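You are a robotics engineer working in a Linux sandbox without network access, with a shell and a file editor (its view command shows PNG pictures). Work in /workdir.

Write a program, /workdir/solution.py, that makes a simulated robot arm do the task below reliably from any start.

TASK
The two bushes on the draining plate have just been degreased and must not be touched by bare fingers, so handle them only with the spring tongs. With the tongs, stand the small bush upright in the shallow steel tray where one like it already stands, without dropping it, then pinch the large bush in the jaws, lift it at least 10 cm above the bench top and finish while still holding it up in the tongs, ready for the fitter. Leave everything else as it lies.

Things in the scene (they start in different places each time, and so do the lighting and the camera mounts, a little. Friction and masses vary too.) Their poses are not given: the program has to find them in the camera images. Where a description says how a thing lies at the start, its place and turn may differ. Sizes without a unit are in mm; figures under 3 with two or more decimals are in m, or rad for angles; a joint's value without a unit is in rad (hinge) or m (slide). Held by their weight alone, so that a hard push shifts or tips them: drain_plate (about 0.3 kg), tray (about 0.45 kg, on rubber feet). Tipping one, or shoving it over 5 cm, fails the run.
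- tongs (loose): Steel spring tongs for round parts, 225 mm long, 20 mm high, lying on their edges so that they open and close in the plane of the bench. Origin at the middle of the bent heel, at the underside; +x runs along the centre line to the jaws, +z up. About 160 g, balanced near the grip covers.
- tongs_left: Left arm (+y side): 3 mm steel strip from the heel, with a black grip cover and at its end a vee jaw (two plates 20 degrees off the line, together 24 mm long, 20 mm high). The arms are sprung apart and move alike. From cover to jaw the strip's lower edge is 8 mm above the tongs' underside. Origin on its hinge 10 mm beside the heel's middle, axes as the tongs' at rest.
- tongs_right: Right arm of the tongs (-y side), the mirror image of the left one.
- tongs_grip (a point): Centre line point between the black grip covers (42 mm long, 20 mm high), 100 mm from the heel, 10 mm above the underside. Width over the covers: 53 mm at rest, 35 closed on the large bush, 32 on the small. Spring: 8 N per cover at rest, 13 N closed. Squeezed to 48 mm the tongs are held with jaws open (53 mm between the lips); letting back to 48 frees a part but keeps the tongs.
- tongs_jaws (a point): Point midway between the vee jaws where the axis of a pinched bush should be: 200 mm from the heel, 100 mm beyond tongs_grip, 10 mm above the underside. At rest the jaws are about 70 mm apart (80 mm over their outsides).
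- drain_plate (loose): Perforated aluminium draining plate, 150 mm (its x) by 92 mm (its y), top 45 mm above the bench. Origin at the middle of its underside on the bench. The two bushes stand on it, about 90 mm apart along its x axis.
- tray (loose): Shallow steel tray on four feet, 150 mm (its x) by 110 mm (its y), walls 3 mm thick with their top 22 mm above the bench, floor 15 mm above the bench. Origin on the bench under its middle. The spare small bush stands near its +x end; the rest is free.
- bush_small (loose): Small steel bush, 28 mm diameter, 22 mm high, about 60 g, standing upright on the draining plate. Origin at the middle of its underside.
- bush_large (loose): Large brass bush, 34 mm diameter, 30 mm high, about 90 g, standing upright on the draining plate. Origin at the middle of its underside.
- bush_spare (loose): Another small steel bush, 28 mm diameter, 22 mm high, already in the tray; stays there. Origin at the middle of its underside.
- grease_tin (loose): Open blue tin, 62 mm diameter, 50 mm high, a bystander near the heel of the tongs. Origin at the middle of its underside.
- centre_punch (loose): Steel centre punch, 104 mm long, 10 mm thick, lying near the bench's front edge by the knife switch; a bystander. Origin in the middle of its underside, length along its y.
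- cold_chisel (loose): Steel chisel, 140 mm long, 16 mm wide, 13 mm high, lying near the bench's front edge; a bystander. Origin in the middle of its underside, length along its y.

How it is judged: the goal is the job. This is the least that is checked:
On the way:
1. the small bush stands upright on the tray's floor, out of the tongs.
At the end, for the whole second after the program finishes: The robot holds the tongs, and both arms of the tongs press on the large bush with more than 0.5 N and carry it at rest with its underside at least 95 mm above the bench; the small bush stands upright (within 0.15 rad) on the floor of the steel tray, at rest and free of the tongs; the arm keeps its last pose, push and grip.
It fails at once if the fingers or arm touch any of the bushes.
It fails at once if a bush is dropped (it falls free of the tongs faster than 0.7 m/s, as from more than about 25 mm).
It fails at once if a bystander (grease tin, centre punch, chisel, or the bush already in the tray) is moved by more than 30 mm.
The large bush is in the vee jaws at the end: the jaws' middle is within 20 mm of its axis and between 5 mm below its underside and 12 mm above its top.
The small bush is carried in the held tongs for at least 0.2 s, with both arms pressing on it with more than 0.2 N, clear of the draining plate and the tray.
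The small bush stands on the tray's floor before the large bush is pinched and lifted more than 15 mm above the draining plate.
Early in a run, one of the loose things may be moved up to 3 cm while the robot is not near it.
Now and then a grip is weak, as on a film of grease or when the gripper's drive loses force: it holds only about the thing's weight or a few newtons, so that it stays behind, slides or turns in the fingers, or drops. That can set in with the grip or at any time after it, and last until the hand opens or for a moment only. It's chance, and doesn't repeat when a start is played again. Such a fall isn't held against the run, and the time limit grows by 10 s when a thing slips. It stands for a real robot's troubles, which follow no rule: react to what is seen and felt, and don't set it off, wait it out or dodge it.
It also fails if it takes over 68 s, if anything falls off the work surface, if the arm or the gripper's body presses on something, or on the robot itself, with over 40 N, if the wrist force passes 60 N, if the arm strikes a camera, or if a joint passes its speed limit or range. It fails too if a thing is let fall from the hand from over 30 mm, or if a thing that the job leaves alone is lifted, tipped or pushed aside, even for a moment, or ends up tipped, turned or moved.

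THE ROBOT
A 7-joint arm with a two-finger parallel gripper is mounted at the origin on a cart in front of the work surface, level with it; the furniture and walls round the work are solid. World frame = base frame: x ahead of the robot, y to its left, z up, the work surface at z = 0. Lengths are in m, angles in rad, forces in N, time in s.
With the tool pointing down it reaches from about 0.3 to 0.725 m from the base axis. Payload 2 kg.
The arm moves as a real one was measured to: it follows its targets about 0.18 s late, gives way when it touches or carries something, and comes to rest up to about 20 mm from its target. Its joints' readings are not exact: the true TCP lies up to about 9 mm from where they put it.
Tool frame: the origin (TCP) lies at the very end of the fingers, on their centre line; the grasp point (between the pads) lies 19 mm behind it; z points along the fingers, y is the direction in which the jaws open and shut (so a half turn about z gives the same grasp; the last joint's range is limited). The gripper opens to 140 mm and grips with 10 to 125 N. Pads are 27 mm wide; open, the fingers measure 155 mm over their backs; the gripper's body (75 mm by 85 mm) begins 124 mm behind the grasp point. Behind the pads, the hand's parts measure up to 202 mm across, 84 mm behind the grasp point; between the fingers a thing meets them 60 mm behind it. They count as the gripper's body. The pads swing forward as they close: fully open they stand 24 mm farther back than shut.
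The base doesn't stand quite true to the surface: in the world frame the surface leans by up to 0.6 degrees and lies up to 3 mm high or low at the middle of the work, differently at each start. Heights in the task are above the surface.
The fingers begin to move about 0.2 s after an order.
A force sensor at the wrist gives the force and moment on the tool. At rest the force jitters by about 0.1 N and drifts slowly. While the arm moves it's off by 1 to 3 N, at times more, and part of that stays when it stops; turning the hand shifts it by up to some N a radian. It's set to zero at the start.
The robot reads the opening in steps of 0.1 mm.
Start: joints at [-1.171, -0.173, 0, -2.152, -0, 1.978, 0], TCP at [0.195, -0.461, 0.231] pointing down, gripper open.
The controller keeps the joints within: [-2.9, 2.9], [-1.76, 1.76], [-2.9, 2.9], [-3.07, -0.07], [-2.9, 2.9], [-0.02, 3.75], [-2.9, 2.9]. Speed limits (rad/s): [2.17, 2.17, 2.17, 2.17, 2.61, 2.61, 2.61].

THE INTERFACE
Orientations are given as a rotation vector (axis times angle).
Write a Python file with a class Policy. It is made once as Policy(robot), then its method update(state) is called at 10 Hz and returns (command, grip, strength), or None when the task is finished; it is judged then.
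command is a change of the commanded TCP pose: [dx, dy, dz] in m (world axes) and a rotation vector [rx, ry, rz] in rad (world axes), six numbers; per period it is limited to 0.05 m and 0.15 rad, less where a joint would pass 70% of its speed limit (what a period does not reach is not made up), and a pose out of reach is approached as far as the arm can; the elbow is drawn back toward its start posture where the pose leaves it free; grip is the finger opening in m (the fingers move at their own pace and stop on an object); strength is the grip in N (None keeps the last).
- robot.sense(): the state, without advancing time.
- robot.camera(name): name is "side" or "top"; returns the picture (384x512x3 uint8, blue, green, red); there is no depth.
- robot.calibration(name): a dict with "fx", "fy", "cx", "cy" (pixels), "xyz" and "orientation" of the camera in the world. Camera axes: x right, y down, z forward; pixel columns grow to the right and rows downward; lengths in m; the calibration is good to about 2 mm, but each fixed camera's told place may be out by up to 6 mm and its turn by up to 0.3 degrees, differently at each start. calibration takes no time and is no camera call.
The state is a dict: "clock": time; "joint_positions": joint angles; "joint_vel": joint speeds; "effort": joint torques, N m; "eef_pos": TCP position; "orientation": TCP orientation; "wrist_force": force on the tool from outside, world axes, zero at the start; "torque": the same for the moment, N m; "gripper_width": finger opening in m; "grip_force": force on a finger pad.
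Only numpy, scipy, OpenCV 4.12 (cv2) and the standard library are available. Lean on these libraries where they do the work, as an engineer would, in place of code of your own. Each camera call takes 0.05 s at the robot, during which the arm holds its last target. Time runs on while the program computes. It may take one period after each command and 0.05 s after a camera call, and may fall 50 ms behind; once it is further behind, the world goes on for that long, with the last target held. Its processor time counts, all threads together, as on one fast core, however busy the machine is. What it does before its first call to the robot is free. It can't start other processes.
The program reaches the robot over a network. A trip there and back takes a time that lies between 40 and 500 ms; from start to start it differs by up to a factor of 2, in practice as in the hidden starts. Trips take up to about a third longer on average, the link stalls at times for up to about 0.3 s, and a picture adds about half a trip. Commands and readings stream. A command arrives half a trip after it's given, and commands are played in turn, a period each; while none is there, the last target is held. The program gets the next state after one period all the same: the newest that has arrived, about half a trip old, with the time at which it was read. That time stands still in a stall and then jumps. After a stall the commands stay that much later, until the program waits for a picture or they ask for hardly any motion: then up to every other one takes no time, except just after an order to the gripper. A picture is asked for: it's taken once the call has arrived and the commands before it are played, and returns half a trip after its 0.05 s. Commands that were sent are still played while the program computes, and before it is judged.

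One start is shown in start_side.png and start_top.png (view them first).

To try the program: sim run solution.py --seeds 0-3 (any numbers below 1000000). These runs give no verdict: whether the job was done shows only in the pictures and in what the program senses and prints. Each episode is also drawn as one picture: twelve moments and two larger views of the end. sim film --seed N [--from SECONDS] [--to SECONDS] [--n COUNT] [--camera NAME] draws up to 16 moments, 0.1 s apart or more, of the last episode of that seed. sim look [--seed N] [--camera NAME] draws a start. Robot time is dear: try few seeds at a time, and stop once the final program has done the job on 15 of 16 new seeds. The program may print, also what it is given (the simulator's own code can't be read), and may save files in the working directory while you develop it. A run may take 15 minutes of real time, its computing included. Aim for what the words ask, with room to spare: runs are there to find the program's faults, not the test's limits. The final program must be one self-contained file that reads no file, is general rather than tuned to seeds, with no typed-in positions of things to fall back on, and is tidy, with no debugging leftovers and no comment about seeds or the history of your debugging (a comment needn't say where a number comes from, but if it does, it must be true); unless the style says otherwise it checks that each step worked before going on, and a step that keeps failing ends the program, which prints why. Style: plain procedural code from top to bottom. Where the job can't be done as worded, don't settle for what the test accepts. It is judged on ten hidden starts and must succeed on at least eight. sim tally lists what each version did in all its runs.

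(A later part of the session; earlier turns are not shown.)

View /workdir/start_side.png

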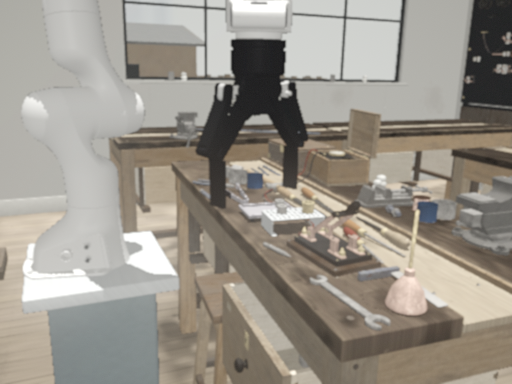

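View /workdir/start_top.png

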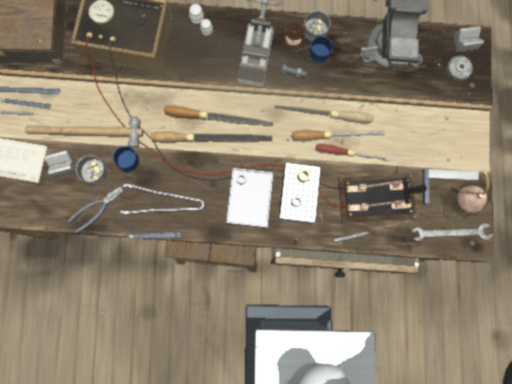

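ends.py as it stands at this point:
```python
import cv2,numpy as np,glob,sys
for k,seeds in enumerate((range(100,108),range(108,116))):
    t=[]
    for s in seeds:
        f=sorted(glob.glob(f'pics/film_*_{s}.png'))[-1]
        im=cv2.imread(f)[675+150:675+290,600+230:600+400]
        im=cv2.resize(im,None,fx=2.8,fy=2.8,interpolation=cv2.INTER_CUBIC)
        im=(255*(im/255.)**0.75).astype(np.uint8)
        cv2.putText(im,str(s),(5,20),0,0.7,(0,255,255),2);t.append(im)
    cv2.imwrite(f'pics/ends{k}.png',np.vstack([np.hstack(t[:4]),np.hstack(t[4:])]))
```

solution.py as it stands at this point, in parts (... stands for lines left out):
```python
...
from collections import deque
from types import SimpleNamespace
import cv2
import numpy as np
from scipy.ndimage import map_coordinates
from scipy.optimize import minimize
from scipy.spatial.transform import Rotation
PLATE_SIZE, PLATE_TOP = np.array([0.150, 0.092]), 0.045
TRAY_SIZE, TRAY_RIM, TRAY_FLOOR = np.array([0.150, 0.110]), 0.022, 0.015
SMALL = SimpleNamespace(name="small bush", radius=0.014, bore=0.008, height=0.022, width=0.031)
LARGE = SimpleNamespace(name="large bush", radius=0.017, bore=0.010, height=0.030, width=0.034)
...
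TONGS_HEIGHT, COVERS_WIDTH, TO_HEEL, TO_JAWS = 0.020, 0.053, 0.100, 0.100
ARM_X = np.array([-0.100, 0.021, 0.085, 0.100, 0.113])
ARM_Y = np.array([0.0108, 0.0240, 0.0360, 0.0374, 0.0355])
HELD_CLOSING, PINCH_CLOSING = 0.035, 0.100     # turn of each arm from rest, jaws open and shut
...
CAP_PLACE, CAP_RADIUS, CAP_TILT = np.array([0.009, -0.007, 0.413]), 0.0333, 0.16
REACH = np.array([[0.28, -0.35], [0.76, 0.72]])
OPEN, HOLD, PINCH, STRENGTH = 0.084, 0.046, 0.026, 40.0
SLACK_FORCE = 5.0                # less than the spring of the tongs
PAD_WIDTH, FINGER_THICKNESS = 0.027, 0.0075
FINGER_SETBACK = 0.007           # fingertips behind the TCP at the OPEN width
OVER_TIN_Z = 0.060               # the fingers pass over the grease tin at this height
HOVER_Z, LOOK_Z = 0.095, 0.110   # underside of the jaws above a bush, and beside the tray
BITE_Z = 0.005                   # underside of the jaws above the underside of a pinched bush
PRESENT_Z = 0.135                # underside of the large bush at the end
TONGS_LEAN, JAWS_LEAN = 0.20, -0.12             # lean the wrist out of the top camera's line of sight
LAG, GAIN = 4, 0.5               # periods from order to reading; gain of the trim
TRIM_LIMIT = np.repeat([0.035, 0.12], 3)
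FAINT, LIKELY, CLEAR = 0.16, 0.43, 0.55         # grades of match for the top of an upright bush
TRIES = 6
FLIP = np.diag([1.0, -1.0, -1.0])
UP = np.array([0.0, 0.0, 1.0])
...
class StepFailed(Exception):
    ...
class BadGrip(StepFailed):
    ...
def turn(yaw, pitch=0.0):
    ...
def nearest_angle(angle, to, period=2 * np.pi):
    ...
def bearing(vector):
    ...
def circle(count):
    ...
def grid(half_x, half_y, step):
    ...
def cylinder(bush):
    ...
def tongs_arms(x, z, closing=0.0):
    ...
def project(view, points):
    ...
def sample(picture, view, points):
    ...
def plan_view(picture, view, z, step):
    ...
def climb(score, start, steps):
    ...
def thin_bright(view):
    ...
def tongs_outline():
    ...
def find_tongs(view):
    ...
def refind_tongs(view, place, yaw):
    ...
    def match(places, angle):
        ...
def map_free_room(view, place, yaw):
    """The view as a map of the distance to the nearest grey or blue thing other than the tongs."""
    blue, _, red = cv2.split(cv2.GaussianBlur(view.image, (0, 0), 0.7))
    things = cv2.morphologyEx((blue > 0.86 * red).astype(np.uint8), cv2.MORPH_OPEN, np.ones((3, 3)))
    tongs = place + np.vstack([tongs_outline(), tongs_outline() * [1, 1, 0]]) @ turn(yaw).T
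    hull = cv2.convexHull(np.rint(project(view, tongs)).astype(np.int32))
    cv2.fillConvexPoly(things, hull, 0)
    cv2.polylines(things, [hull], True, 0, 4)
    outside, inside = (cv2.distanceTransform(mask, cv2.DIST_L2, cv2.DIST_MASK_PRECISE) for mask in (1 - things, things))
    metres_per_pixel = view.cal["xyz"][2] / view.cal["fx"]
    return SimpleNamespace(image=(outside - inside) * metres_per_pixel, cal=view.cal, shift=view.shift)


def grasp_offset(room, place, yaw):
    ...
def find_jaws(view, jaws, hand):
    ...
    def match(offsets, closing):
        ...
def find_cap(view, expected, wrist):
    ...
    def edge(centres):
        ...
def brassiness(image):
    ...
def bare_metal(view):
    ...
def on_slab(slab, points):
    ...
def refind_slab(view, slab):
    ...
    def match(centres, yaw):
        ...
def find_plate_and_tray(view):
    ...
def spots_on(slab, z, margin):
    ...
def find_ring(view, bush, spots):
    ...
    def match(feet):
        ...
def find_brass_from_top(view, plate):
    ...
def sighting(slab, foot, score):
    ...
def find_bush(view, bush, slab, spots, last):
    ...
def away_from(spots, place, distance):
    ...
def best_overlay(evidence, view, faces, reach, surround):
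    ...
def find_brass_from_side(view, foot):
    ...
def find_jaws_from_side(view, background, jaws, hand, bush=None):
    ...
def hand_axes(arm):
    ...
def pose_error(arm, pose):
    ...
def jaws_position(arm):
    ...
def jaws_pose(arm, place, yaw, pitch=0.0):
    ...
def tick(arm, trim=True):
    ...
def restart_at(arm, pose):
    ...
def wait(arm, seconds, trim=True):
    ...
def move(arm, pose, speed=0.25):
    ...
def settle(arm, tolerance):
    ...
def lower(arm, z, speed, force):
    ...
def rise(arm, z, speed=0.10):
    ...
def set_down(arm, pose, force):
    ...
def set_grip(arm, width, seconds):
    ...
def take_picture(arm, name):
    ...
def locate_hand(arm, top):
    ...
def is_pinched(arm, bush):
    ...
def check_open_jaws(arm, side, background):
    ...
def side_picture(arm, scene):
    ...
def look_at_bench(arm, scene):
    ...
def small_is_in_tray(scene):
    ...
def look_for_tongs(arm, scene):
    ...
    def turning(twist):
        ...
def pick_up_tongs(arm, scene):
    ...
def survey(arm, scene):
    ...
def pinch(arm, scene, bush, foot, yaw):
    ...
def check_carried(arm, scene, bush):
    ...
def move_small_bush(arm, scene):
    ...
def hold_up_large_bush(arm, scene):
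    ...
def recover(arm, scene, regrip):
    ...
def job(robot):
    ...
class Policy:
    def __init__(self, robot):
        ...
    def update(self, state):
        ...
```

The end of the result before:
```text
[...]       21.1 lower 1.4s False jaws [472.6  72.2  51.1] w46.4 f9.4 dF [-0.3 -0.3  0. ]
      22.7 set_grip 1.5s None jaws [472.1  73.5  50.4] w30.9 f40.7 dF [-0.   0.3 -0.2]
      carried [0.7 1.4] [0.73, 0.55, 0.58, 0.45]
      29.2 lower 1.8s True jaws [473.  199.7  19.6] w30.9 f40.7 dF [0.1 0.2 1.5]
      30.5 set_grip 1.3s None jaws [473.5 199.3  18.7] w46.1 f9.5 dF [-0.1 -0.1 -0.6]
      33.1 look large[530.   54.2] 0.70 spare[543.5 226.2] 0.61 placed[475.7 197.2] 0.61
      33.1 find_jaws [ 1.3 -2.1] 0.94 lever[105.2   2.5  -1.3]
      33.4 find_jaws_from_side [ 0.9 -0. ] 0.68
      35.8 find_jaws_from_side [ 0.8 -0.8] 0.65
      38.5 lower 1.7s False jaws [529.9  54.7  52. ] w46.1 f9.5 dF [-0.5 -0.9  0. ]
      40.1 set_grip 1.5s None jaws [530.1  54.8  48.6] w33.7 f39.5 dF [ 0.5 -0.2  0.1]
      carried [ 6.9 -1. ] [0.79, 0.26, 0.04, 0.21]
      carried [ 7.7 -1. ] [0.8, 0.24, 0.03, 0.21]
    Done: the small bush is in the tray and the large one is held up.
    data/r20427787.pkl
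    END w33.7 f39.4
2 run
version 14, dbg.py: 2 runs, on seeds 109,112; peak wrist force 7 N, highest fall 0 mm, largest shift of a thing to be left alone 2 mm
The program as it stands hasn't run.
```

```bash
cd /workdir && python3 - <<'E'
s=open('solution.py').read()
a='''    outside, inside = (cv2.distanceTransform(mask, cv2.DIST_L2, cv2.DIST_MASK_PRECISE) for mask in (1 - things, things))
'''
b='''    outside = cv2.distanceTransform(1 - things, cv2.DIST_L2, cv2.DIST_MASK_PRECISE)
    inside = cv2.distanceTransform(things, cv2.DIST_L2, cv2.DIST_MASK_PRECISE)
'''
assert a in s
open('solution.py','w').write(s.replace(a,b))
E
awk 'length>120' solution.py; diff v13.py solution.py; sim run solution.py --seeds 200-207 2>&1 | tee final3.txt | grep -v drawn; sim tally | tail -1
```

```text
24c24
< TONGS_HEIGHT, TO_HEEL, TO_JAWS = 0.020, 0.100, 0.100
---
> TONGS_HEIGHT, COVERS_WIDTH, TO_HEEL, TO_JAWS = 0.020, 0.053, 0.100, 0.100
34a35
> PAD_WIDTH, FINGER_THICKNESS = 0.027, 0.0075
35a37
> OVER_TIN_Z = 0.060               # the fingers pass over the grease tin at this height
174a177,200
> def map_free_room(view, place, yaw):
>     """The view as a map of the distance to the nearest grey or blue thing other than the tongs."""
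>     blue, _, red = cv2.split(cv2.GaussianBlur(view.image, (0, 0), 0.7))
>     things = cv2.morphologyEx((blue > 0.86 * red).astype(np.uint8), cv2.MORPH_OPEN, np.ones((3, 3)))
>     tongs = place + np.vstack([tongs_outline(), tongs_outline() * [1, 1, 0]]) @ turn(yaw).T
>     hull = cv2.convexHull(np.rint(project(view, tongs)).astype(np.int32))
>     cv2.fillConvexPoly(things, hull, 0)
>     cv2.polylines(things, [hull], True, 0, 4)
>     outside = cv2.distanceTransform(1 - things, cv2.DIST_L2, cv2.DIST_MASK_PRECISE)
>     inside = cv2.distanceTransform(things, cv2.DIST_L2, cv2.DIST_MASK_PRECISE)
>     metres_per_pixel = view.cal["xyz"][2] / view.cal["fx"]
>     return SimpleNamespace(image=(outside - inside) * metres_per_pixel, cal=view.cal, shift=view.shift)
> 
> 
> def grasp_offset(room, place, yaw):
>     """Offset of the open hand, in the tongs' axes, that keeps the fingers off them and their neighbours."""
>     offsets = grid(0.006, 0.011, 0.001)
>     back = grid(PAD_WIDTH / 2, 0.0, PAD_WIDTH / 4) + [0.0, OPEN / 2 + FINGER_THICKNESS, 0.0]
>     backs = place + (offsets[:, None] + np.vstack([back, -back])) @ turn(yaw).T
>     to_neighbours = sample(room.image, room, backs).min(axis=1)
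>     to_covers = (OPEN - COVERS_WIDTH) / 2 - np.abs(offsets[:, 1])
>     return offsets[(np.minimum(to_neighbours, to_covers) - 0.1 * np.linalg.norm(offsets, axis=1)).argmax()]
> 
> 
564c590,592
<     place, yaw = find_tongs(take_picture(arm, "top"))
---
>     top = take_picture(arm, "top")
>     scene.tongs = place, yaw = find_tongs(top)
>     scene.room = map_free_room(top, place, yaw)
566d593
<     scene.tongs = place, yaw
590c617
<     stand = place + 0.060 * UP + outward ** 2 * turn(bearing(place)) @ [0.0, 0.075, 0.020]
---
>     stand = place + OVER_TIN_Z * UP + outward ** 2 * turn(bearing(place)) @ [0.0, 0.075, 0.020]
597,599c624,627
<     # Feel for the bench with the fingertips, back off it and close.
<     yield from move(arm, jaws_pose(arm, place + 0.028 * UP, yaw), 0.07)
<     yield from settle(arm, 0.004)
---
>     # Go straight down, feel for the bench with the fingertips, back off it and close.
>     offset = grasp_offset(scene.room, place, yaw)
>     yield from move(arm, jaws_pose(arm, place + turn(yaw) @ offset + OVER_TIN_Z * UP, yaw), 0.07)
>     yield from settle(arm, 0.003)
607c635,636
<     arm.lever = hand_axes(arm).T @ (TO_JAWS * turn(yaw)[:, 0] + (arm.shift[2] - arm.state["eef_pos"][2]) * UP)
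---
>     to_jaws = turn(yaw) @ [TO_JAWS - offset[0], 0.0, arm.shift[2] - arm.state["eef_pos"][2]]
>     arm.lever = hand_axes(arm).T @ to_jaws
726c755
<     yield from rise(arm, LOOK_Z if arm.holding or scene.tongs is None else 0.060)
---
>     yield from rise(arm, LOOK_Z if arm.holding or scene.tongs is None else OVER_TIN_Z)
seed 200: ran (43.07 s, 0.7 s of it while the program computed)
  peaks (forces smoothed over 0.04 s; joint_speed as a share of its limit): {'wrist_N': 5.76, 'joint_speed': 0.49}
  printed:
    Done: the small bush is in the tray and the large one is held up.
seed 201: ran (43.53 s, 0.78 s of it while the program computed)
  peaks (forces smoothed over 0.04 s; joint_speed as a share of its limit): {'wrist_N': 5.8, 'joint_speed': 0.5}
  printed:
    Done: the small bush is in the tray and the large one is held up.
seed 202: ran (43.69 s, 0.89 s of it while the program computed)
  peaks (forces smoothed over 0.04 s; joint_speed as a share of its limit): {'wrist_N': 5.18, 'joint_speed': 0.45}
  printed:
    Done: the small bush is in the tray and the large one is held up.
seed 203: ran (45.78 s, 0.72 s of it while the program computed)
  peaks (forces smoothed over 0.04 s; joint_speed as a share of its limit): {'wrist_N': 7.18, 'joint_speed': 0.47}
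  printed:
    Done: the small bush is in the tray and the large one is held up.
seed 204: ran (43.99 s, 0.84 s of it while the program computed)
  peaks (forces smoothed over 0.04 s; joint_speed as a share of its limit): {'wrist_N': 7.47, 'joint_speed': 0.45}
  printed:
    Done: the small bush is in the tray and the large one is held up.
seed 205: ran (45.13 s, 0.94 s of it while the program computed)
  peaks (forces smoothed over 0.04 s; joint_speed as a share of its limit): {'wrist_N': 7.87, 'joint_speed': 0.48}
  printed:
    Done: the small bush is in the tray and the large one is held up.
seed 206: ran (42.52 s, 0.67 s of it while the program computed)
  peaks (forces smoothed over 0.04 s; joint_speed as a share of its limit): {'wrist_N': 6.21, 'joint_speed': 0.47}
  printed:
    Done: the small bush is in the tray and the large one is held up.
seed 207: ran (47.17 s, 0.82 s of it while the program computed)
  peaks (forces smoothed over 0.04 s; joint_speed as a share of its limit): {'wrist_N': 5.21, 'joint_speed': 0.55}
  printed:
    Done: the small bush is in the tray and the large one is held up.
8 run
version 15, solution.py as it stands: 8 runs, on seeds 200-207; peak wrist force 8 N, highest fall 0 mm, largest shift of a thing to be left alone 4 mm
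```

```bash
cd /workdir && sim run solution.py --seeds 208-215 2>&1 | tee final4.txt | grep -v drawn; sim tally | tail -1
sed -i 's/range(100,108),range(108,116)/range(200,208),range(208,216)/' ends.py; python3 ends.py
for s in $(seq 200 215); do f=$(sim film --seed $s --from 0 --to 41 --n 2 --camera top | sed 's/picture: //'); cp $f cmp/t$s.png; done
python3 - <<'E'
import cv2,numpy as np
t=[]
for s in range(200,216):
    im=cv2.imread(f'/workdir/cmp/t{s}.png'); a,b=im[:,:600],im[:,600:]
    g=lambda x:cv2.cvtColor(x,cv2.COLOR_BGR2GRAY)
    o=np.dstack([g(b),g(b),g(a)])[145:300,110:480]
    o=cv2.resize(o,None,fx=1.7,fy=1.7,interpolation=cv2.INTER_CUBIC)
    o=(255*(o/255.)**0.7).astype(np.uint8)
    cv2.putText(o,str(s),(5,20),0,0.7,(0,255,255),2);t.append(o)
t+=[t[0]*0]*2
cv2.imwrite('/workdir/pics/cmp0.png',np.vstack([np.hstack(t[i:i+3]) for i in range(0,18,3)]))
E
```

View /workdir/pics/ends0.png

View /workdir/pics/ends1.png

View /workdir/pics/cmp0.png

```text
seed 208: ran (44.56 s, 0.68 s of it while the program computed)
  peaks (forces smoothed over 0.04 s; joint_speed as a share of its limit): {'wrist_N': 7.7, 'joint_speed': 0.36}
  printed:
    Done: the small bush is in the tray and the large one is held up.
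seed 209: ran (45.18 s, 0.99 s of it while the program computed)
  peaks (forces smoothed over 0.04 s; joint_speed as a share of its limit): {'wrist_N': 7.02, 'joint_speed': 0.39}
  printed:
    Done: the small bush is in the tray and the large one is held up.
seed 210: ran (43.91 s, 0.68 s of it while the program computed)
  peaks (forces smoothed over 0.04 s; joint_speed as a share of its limit): {'wrist_N': 6.58, 'joint_speed': 0.42}
  printed:
    Done: the small bush is in the tray and the large one is held up.
seed 211: ran (46.51 s, 0.65 s of it while the program computed)
  peaks (forces smoothed over 0.04 s; joint_speed as a share of its limit): {'wrist_N': 5.27, 'joint_speed': 0.43}
  printed:
    Done: the small bush is in the tray and the large one is held up.
seed 212: ran (46.74 s, 0.62 s of it while the program computed)
  peaks (forces smoothed over 0.04 s; joint_speed as a share of its limit): {'wrist_N': 6.43, 'joint_speed': 0.52}
  printed:
    Done: the small bush is in the tray and the large one is held up.
seed 213: ran (44.37 s, 0.68 s of it while the program computed)
  peaks (forces smoothed over 0.04 s; joint_speed as a share of its limit): {'wrist_N': 6.86, 'joint_speed': 0.49}
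  printed:
    Done: the small bush is in the tray and the large one is held up.
seed 214: ran (45.74 s, 0.89 s of it while the program computed)
  peaks (forces smoothed over 0.04 s; joint_speed as a share of its limit): {'wrist_N': 7.8, 'joint_speed': 0.47}
  printed:
    Done: the small bush is in the tray and the large one is held up.
seed 215: stopped at 68.00 s: out of time (68.0 s, 1.05 s of it while the program computed)
  peaks (forces smoothed over 0.04 s; joint_speed as a share of its limit): {'wrist_N': 5.94, 'joint_speed': 0.44}
  printed:
    At 37.5 s: the tongs have turned in the fingers.
    At 56.2 s: the tongs have turned in the fingers.
8 run
version 15, solution.py as it stands: 16 runs, on seeds 200-215; peak wrist force 8 N, highest fall 0 mm, largest shift of a thing to be left alone 4 mm
```

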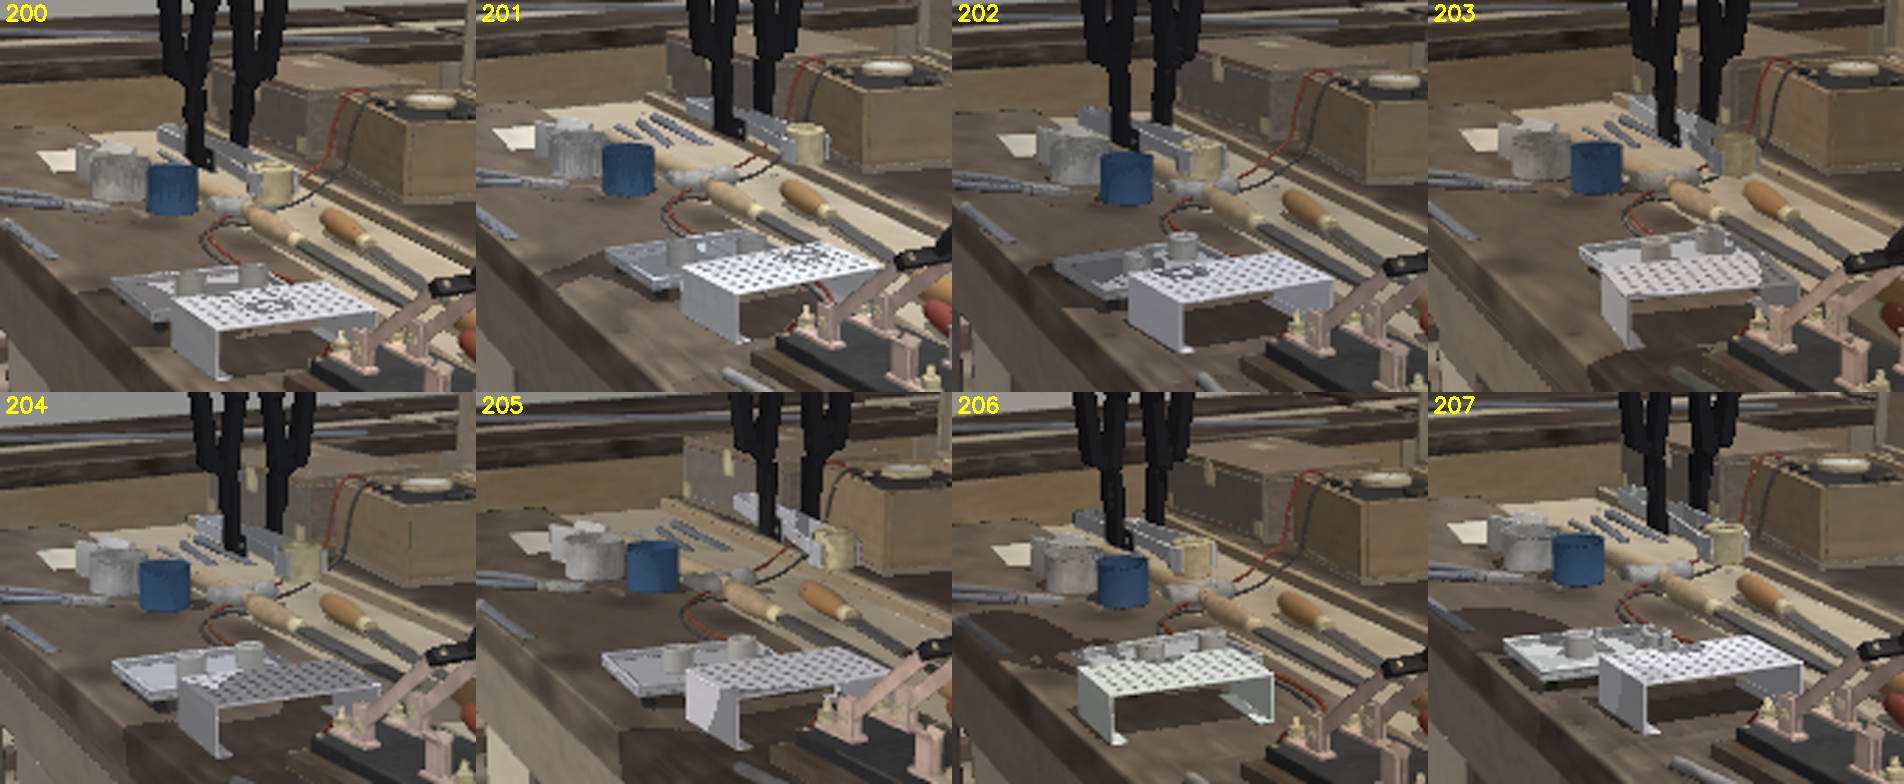

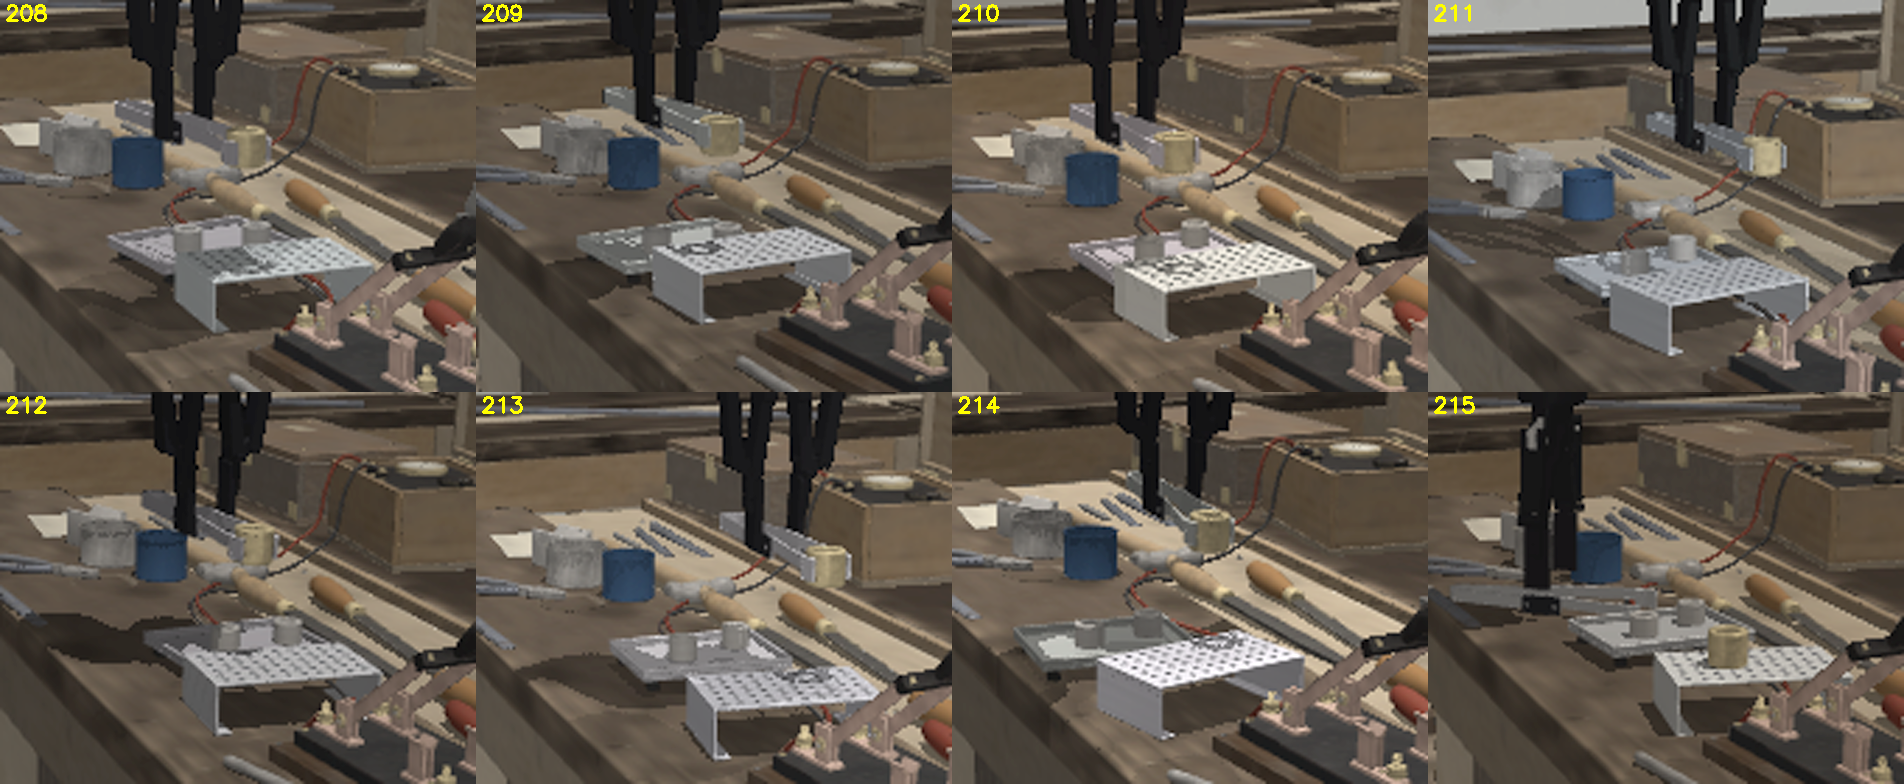

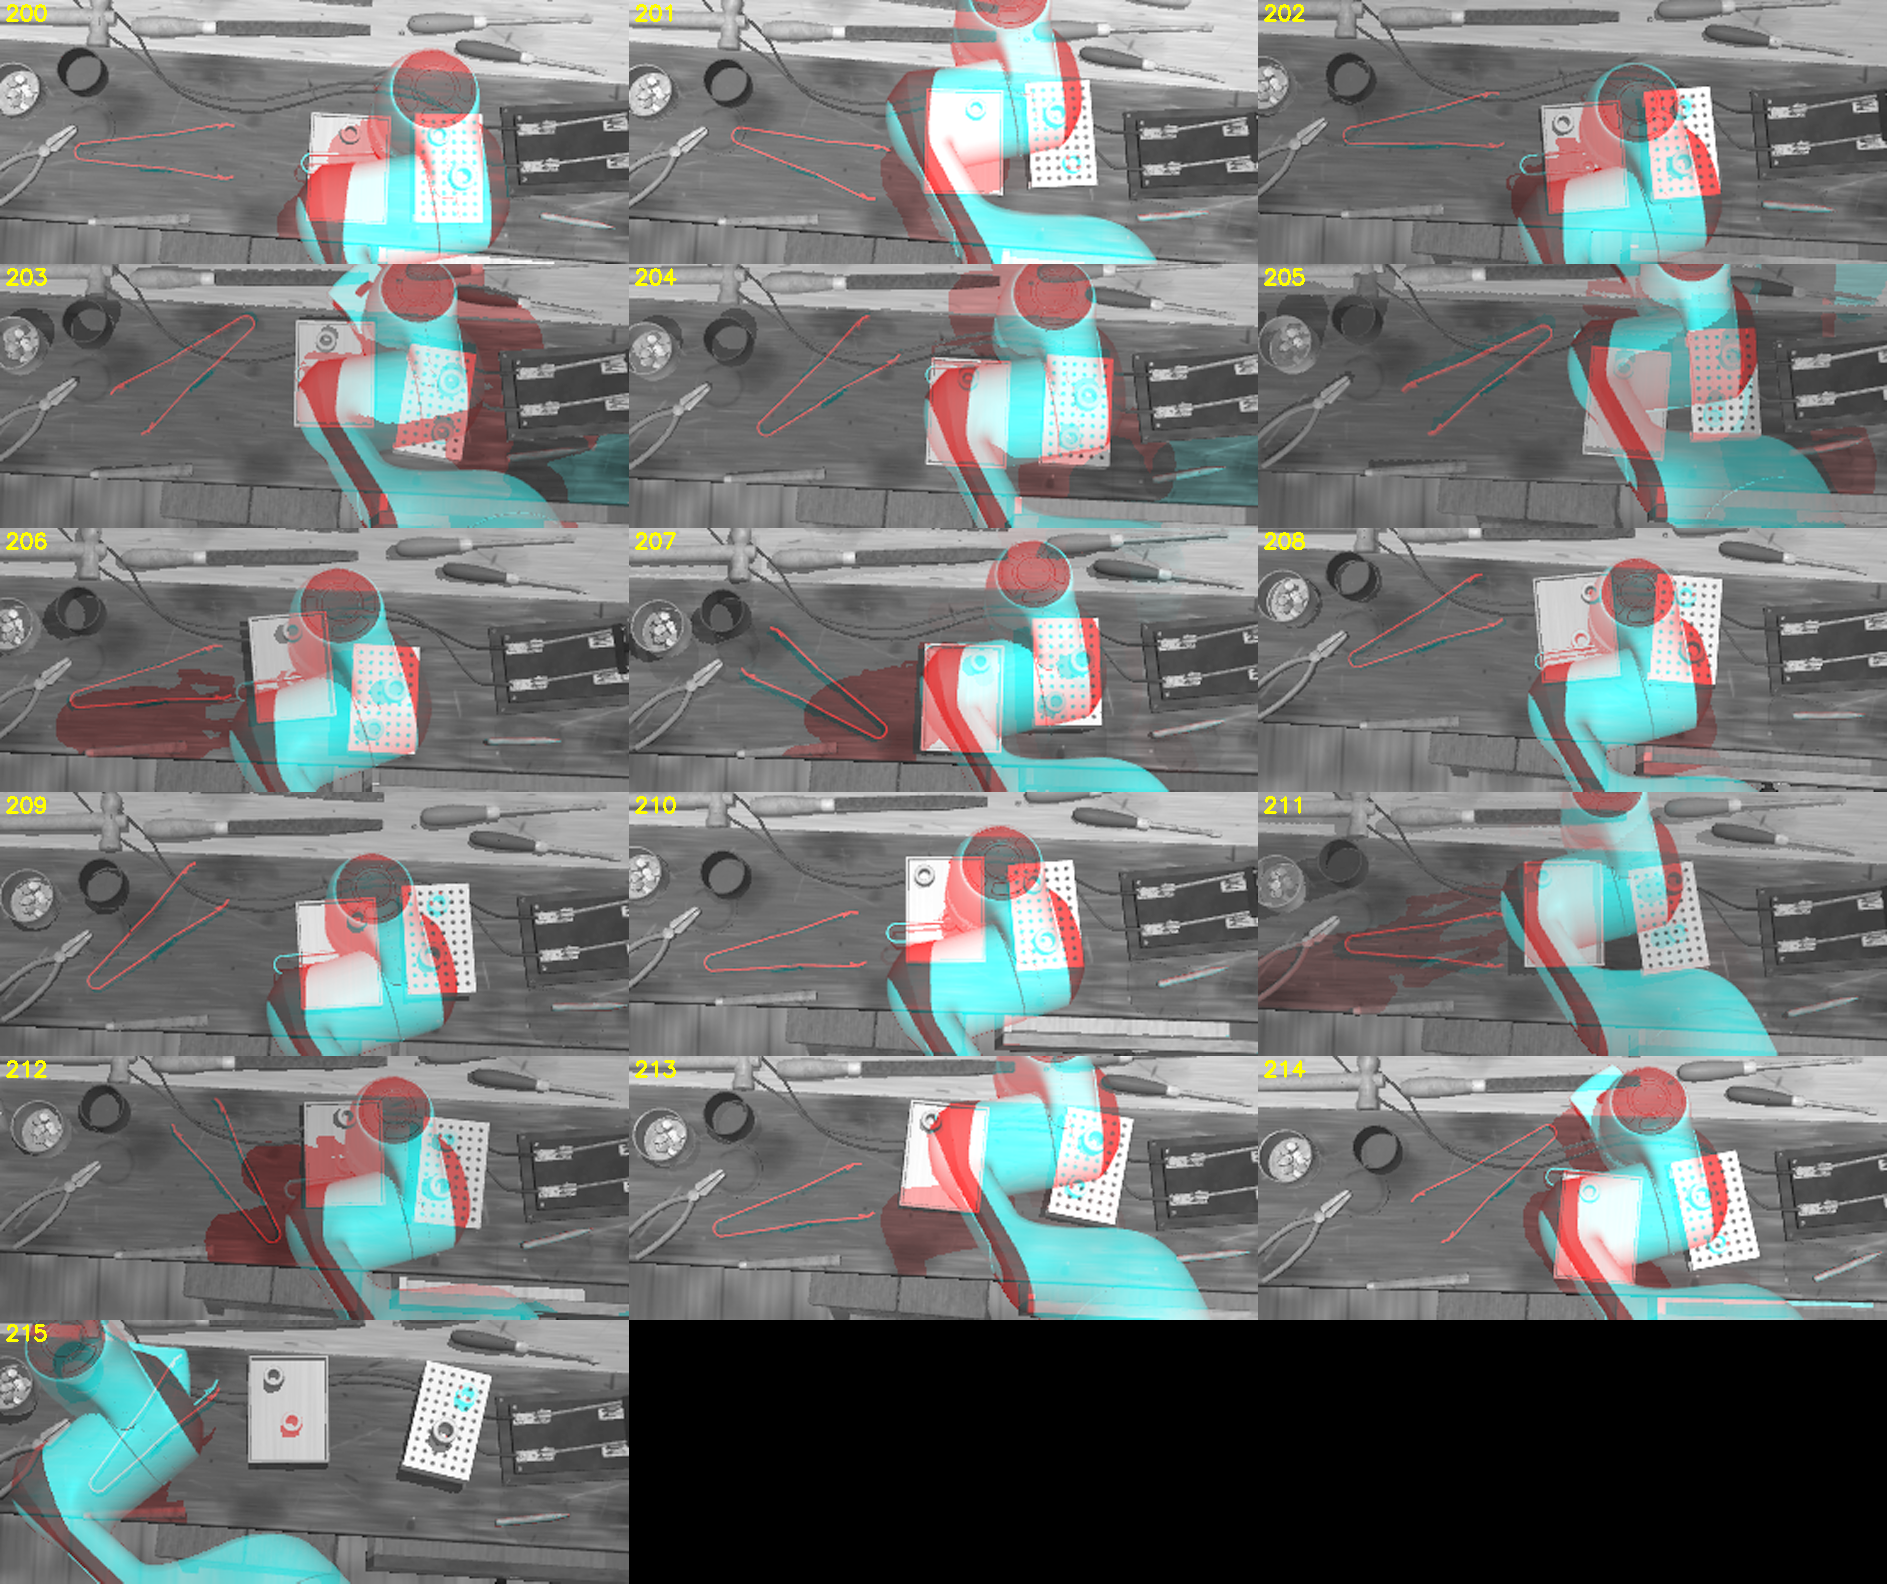

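```bash
cd /workdir && for t in 18.5 34.0 37.2 56.0; do f=$(sim film --seed 215 --from $t --to $(python3 -c "print($t+0.2)") --n 2 --camera side | sed 's/picture: //'); cp $f cmp/s$t.png; done
python3 - <<'E'
import cv2,numpy as np
t=[]
for s in "18.5 34.0 37.2 56.0".split():
    im=cv2.imread(f'/workdir/cmp/s{s}.png')[155:275,260:390]
    o=cv2.resize(im,None,fx=3.7,fy=3.7,interpolation=cv2.INTER_CUBIC)
    o=(255*(o/255.)**0.8).astype(np.uint8)
    cv2.putText(o,s,(5,20),0,0.7,(0,255,255),2);t.append(o)
cv2.imwrite('/workdir/pics/a.png',np.hstack(t))
E
sim tally | tail -1
```

View /workdir/pics/a.png

```text
version 15, solution.py as it stands: 16 runs, on seeds 200-215; peak wrist force 8 N, highest fall 0 mm, largest shift of a thing to be left alone 4 mm
```

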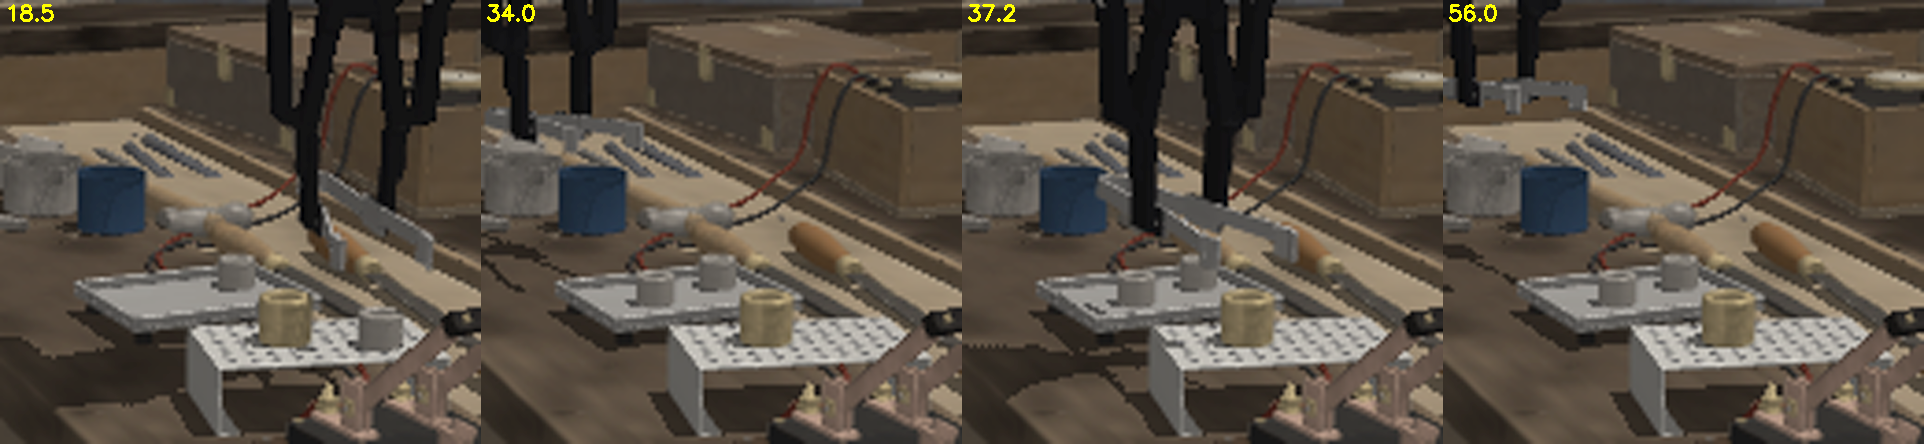

